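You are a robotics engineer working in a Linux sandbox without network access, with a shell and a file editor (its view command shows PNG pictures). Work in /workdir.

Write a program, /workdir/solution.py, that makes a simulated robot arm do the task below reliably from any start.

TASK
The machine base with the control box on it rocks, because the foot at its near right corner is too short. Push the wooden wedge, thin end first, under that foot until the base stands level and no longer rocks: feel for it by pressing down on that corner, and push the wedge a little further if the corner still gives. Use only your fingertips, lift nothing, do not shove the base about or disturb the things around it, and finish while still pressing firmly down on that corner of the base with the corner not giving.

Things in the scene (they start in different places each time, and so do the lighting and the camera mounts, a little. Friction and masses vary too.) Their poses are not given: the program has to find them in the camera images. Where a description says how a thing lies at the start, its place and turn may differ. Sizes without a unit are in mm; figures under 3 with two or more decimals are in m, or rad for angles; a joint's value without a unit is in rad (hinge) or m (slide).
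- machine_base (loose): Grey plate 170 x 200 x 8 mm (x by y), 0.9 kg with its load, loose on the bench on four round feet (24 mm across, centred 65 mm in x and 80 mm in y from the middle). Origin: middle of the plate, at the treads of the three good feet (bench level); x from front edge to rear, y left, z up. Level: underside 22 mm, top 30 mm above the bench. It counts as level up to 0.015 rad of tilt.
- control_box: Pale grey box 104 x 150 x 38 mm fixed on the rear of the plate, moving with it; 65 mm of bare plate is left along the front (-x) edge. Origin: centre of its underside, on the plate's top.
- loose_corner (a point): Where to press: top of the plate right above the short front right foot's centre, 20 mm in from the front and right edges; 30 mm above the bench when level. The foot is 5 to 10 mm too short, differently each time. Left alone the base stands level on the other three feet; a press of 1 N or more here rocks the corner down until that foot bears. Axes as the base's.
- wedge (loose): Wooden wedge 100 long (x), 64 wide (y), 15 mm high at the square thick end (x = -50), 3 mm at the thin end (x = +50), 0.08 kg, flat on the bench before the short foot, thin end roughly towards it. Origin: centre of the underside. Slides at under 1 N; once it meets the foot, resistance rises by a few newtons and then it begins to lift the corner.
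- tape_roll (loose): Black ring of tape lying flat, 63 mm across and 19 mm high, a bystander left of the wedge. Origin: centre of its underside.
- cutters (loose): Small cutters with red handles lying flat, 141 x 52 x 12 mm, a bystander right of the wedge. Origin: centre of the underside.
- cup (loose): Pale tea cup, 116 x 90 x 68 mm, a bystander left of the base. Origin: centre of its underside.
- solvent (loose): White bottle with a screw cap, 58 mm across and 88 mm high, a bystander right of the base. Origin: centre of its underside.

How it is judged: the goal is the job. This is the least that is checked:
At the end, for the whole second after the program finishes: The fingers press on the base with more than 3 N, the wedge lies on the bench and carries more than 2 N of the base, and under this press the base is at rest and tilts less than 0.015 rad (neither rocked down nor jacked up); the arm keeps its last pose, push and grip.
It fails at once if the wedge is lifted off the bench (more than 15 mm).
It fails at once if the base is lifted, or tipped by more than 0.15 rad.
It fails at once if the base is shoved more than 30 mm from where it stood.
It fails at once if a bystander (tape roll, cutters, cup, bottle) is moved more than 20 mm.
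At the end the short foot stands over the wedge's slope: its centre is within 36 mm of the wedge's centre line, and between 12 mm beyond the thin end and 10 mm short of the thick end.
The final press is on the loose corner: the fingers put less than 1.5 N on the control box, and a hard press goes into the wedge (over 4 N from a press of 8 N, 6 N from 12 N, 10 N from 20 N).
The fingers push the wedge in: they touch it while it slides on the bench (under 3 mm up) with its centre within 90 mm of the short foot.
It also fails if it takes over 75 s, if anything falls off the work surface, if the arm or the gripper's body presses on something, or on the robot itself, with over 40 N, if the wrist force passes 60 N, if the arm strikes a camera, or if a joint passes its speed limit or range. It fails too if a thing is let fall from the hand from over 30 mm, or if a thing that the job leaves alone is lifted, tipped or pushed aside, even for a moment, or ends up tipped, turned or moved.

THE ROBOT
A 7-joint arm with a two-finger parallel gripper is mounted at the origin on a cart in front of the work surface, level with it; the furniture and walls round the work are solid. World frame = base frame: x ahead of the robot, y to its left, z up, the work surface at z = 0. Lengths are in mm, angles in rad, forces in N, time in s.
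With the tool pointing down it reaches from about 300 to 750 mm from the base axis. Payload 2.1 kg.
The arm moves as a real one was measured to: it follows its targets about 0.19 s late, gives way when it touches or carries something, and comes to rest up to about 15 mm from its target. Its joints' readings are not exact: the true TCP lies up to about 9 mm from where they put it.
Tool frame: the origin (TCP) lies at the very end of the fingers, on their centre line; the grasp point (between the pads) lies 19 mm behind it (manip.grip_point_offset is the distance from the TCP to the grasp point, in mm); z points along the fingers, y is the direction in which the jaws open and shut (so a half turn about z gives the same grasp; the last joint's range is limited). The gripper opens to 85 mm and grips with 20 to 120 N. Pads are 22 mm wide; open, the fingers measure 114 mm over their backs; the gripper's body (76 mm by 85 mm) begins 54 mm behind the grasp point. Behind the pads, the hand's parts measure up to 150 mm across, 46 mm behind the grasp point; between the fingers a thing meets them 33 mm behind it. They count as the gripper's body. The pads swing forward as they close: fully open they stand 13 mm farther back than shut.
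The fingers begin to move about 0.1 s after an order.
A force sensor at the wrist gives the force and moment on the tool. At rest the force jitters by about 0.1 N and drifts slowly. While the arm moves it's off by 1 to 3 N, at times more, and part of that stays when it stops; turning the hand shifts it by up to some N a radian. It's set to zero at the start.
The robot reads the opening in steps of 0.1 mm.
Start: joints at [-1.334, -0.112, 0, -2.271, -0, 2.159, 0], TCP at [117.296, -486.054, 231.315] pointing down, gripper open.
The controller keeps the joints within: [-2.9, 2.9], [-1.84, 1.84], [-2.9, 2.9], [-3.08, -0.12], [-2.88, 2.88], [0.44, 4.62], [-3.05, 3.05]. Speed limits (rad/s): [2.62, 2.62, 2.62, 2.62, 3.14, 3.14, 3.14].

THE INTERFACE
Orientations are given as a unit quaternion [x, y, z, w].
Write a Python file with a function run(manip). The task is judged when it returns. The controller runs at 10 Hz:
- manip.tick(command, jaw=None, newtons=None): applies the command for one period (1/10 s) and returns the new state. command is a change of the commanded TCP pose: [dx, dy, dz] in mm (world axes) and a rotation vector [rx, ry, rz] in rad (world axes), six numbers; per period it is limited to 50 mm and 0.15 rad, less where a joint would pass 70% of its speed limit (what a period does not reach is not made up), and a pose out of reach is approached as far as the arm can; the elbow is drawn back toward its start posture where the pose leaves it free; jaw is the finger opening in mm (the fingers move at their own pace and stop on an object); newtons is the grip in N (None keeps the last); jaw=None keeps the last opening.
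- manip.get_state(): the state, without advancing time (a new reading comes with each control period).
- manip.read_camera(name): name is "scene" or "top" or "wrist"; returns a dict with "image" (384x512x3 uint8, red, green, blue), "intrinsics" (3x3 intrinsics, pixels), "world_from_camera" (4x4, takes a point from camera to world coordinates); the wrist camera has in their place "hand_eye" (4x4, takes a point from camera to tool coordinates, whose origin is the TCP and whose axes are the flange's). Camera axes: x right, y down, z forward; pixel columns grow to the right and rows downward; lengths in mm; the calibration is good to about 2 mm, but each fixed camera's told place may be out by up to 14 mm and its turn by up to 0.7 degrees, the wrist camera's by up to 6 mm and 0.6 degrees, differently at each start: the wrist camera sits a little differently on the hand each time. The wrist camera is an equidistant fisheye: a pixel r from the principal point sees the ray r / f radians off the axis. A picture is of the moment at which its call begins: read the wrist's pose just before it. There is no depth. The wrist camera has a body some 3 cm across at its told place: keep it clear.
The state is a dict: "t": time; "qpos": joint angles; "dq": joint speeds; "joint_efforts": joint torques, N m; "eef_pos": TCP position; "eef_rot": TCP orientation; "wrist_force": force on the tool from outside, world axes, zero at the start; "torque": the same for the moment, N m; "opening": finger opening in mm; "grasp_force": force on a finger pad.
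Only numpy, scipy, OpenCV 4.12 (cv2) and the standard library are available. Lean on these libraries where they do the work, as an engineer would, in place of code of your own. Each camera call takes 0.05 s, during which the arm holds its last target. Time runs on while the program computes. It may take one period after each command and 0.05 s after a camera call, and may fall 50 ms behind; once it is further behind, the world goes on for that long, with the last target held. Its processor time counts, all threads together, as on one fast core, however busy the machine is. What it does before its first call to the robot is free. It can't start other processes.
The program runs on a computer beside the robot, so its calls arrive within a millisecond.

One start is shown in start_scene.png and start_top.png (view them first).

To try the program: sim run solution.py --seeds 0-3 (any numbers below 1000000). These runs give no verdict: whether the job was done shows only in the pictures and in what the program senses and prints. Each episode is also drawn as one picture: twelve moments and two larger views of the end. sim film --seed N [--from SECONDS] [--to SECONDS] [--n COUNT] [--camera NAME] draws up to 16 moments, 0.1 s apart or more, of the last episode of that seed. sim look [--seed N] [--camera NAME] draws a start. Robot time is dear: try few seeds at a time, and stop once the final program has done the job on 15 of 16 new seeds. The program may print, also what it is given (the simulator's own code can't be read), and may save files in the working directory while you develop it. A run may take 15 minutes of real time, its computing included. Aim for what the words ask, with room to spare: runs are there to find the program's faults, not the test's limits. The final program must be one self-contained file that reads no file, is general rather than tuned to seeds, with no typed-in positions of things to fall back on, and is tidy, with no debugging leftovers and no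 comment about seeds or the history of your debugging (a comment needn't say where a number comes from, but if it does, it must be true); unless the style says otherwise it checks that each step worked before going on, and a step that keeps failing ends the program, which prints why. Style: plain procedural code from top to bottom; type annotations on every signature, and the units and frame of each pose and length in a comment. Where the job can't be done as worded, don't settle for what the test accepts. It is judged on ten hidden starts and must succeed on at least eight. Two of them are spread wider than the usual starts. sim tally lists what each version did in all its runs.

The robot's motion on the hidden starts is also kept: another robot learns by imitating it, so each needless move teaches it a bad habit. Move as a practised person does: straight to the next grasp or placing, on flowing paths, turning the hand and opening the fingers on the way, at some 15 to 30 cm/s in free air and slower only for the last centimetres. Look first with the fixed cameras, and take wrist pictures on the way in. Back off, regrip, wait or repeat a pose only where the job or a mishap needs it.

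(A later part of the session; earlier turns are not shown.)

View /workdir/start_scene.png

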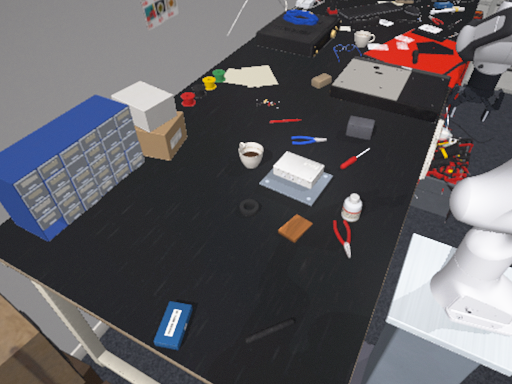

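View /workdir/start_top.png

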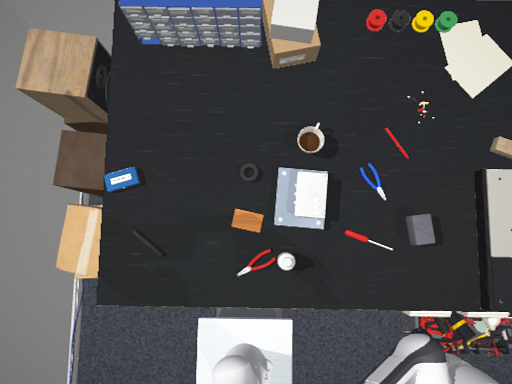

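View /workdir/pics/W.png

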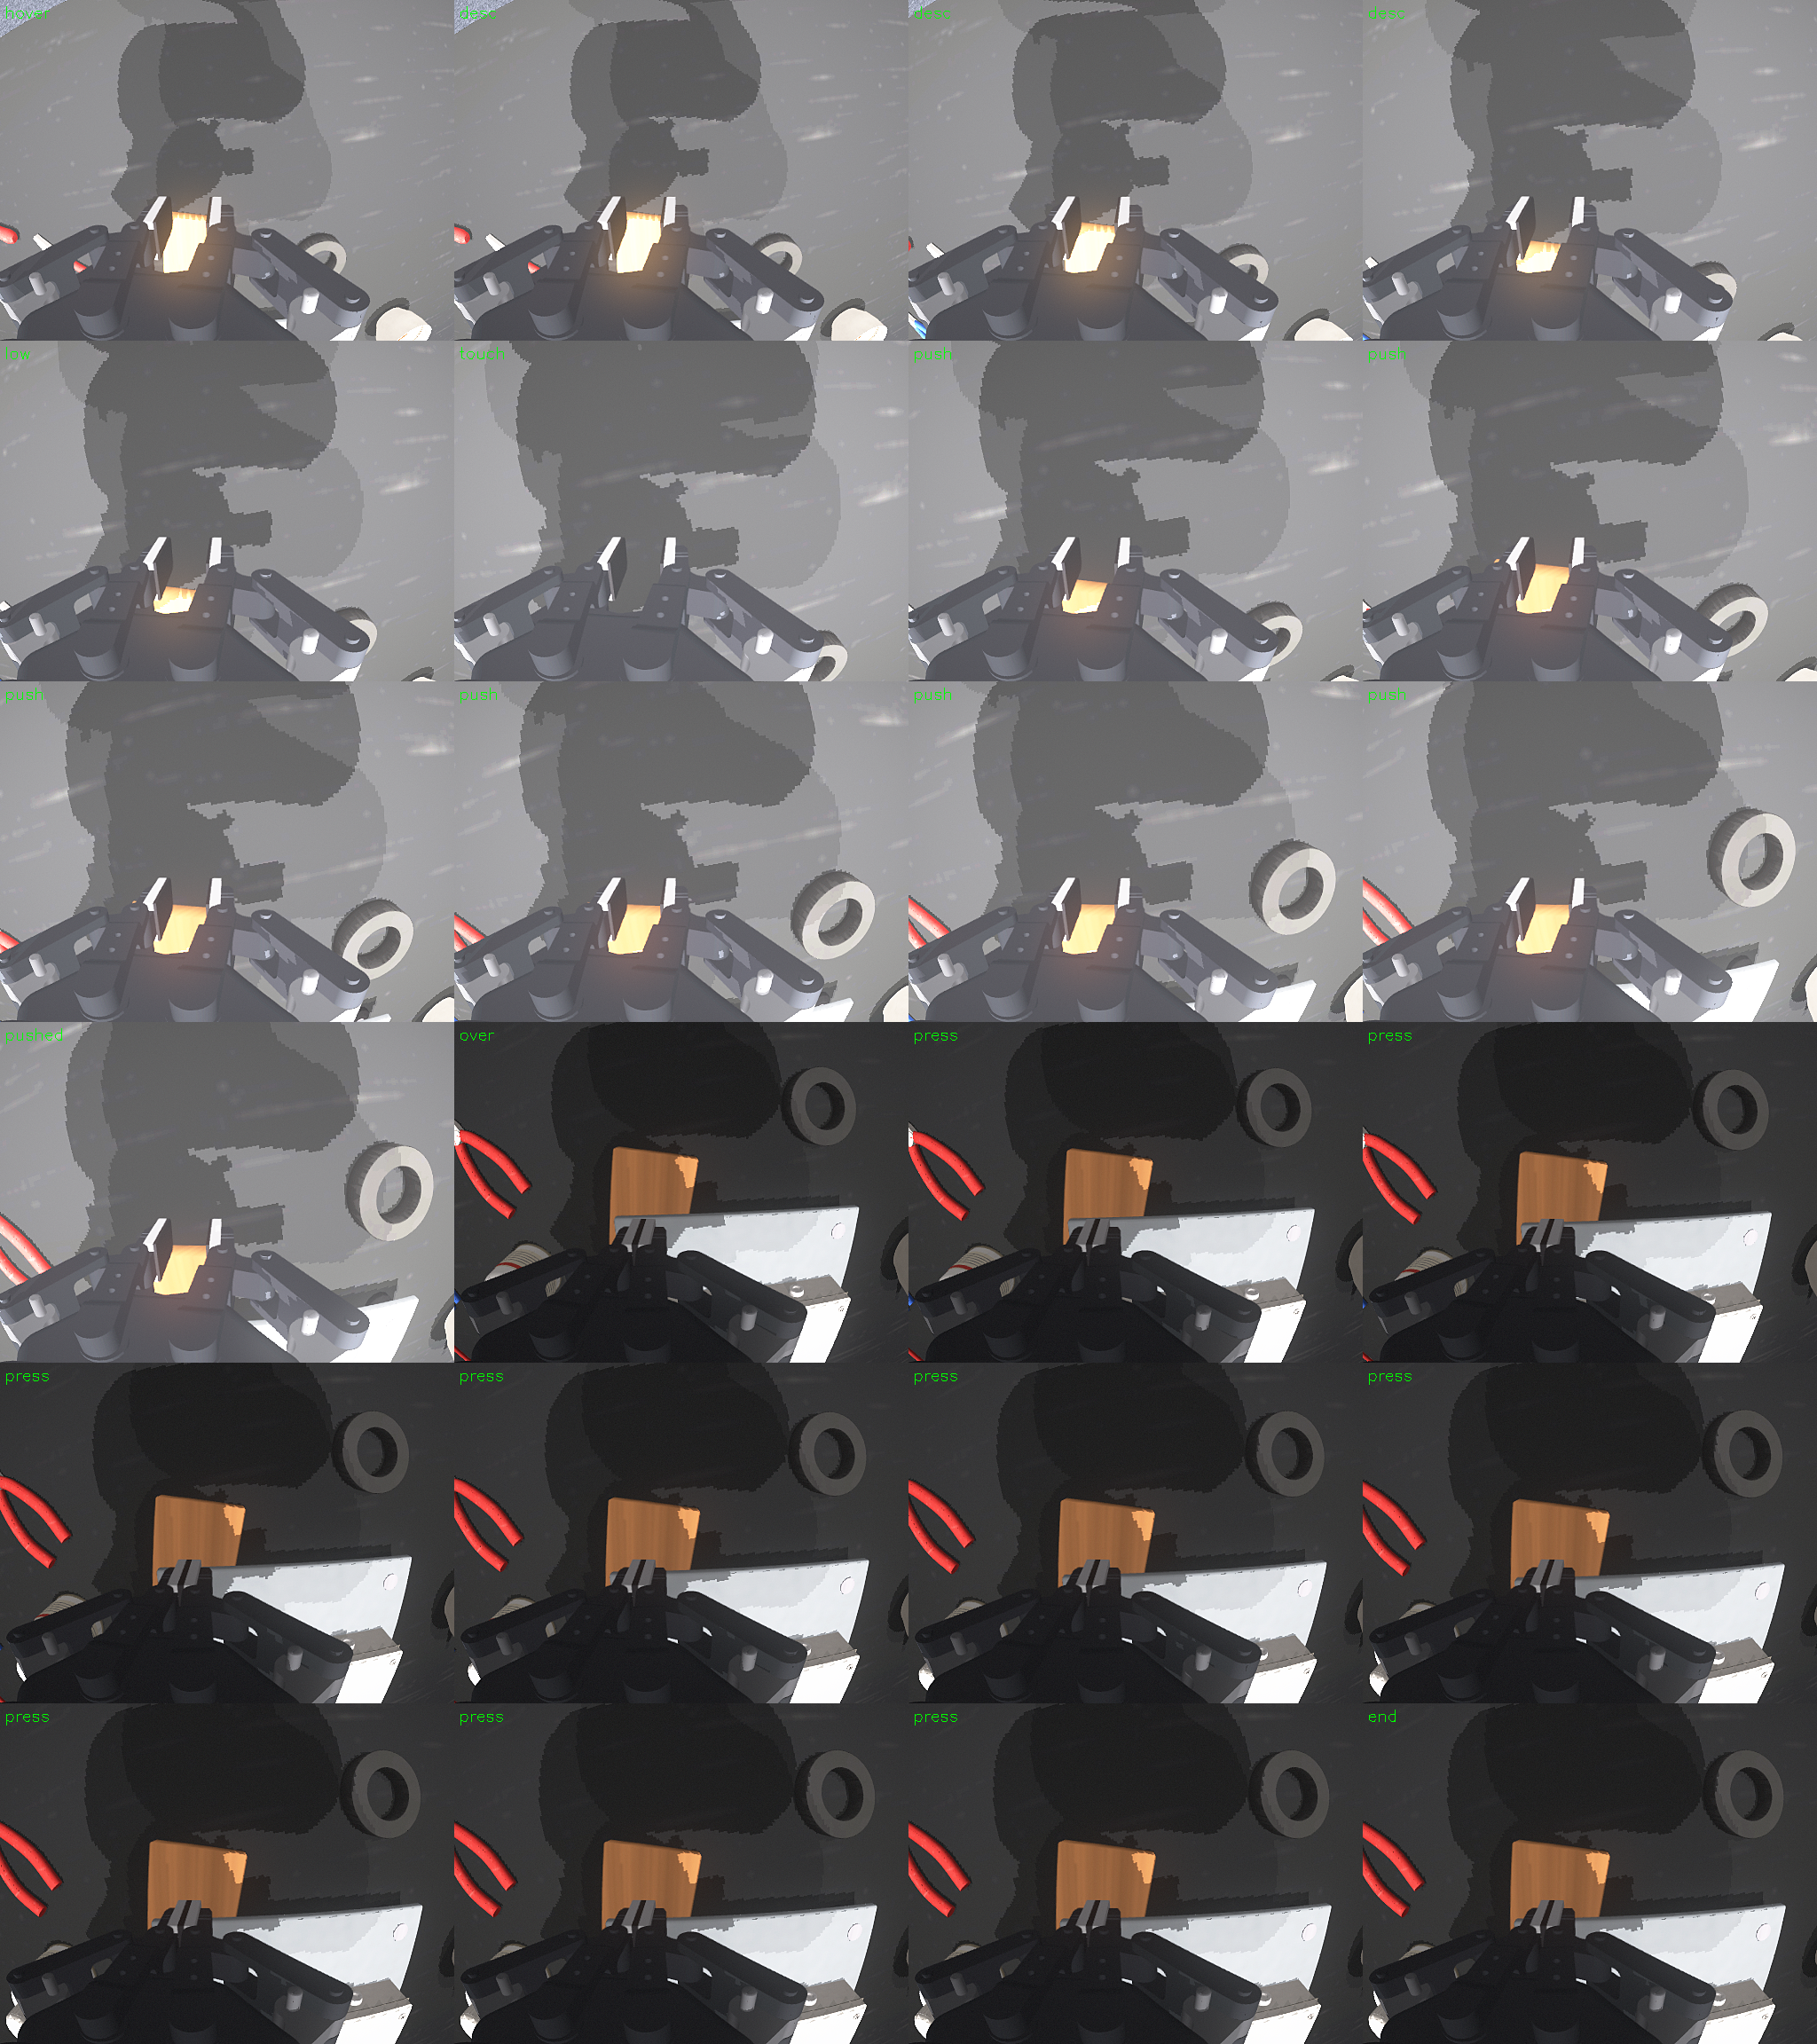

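```bash
cd /workdir; cat > dev/fing.py <<'E'
import pickle,glob,cv2,numpy as np
np.set_printoptions(precision=2,suppress=True,linewidth=200)
from scipy.spatial.transform import Rotation as R
def proj(K,P):
    r=np.hypot(P[:,0],P[:,1]); th=np.arctan2(r,P[:,2]); return K[0,0]*(th/r)[:,None]*P[:,:2]+K[:2,2]
rows=[]
for f in sorted(glob.glob('data/start_*')):
    d=pickle.load(open(f,'rb')); w=d['wrist']; H=w['hand_eye']; print(H[:3,3],R.from_matrix(H[:3,:3]).as_euler('xyz',degrees=True),d['state']['opening'])
    T=np.linalg.inv(H); tiles=[]
    for sg in(1,-1):
        ys=sg*np.arange(60,30,-.125) if sg>0 else -np.arange(30,60,.125); zs=np.arange(0,-30,-.125)
        Y,Z=np.meshgrid(ys,zs); P=np.c_[np.full(Y.size,-11),Y.ravel(),Z.ravel()]
        uv=proj(w['intrinsics'],P@T[:3,:3].T+T[:3,3]).reshape(*Y.shape,2).astype(np.float32)
        t=cv2.remap(w['image'][...,::-1].copy(),uv,None,cv2.INTER_LINEAR)
        cv2.line(t,(0,104),(240,104),(0,255,0)); x=140 if sg>0 else 100; cv2.line(t,(x,0),(x,240),(0,255,0))
        tiles.append(t)
    rows.append(np.hstack(tiles))
cv2.imwrite('pics/F.png',np.vstack([np.hstack(rows[i:i+2]) for i in range(0,8,2)]))
E
python3 dev/fing.py
```

View /workdir/pics/F.png

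```text
[ -68.54  -22.19 -142.08] [-15.72   0.05 -90.01] 85.358
[ -68.54  -22.19 -142.07] [-15.72   0.05 -90.01] 85.358
[ -68.54  -22.19 -142.08] [-15.72   0.05 -90.01] 85.358
[ -68.54  -22.19 -142.07] [-15.72   0.05 -90.01] 85.358
[ -68.54  -22.19 -142.07] [-15.72   0.05 -90.01] 85.358
[ -68.54  -22.19 -142.07] [-15.72   0.05 -90.01] 85.358
[ -68.54  -22.19 -142.07] [-15.72   0.05 -90.01] 85.358
[ -68.54  -22.19 -142.07] [-15.72   0.05 -90.01] 85.358
```

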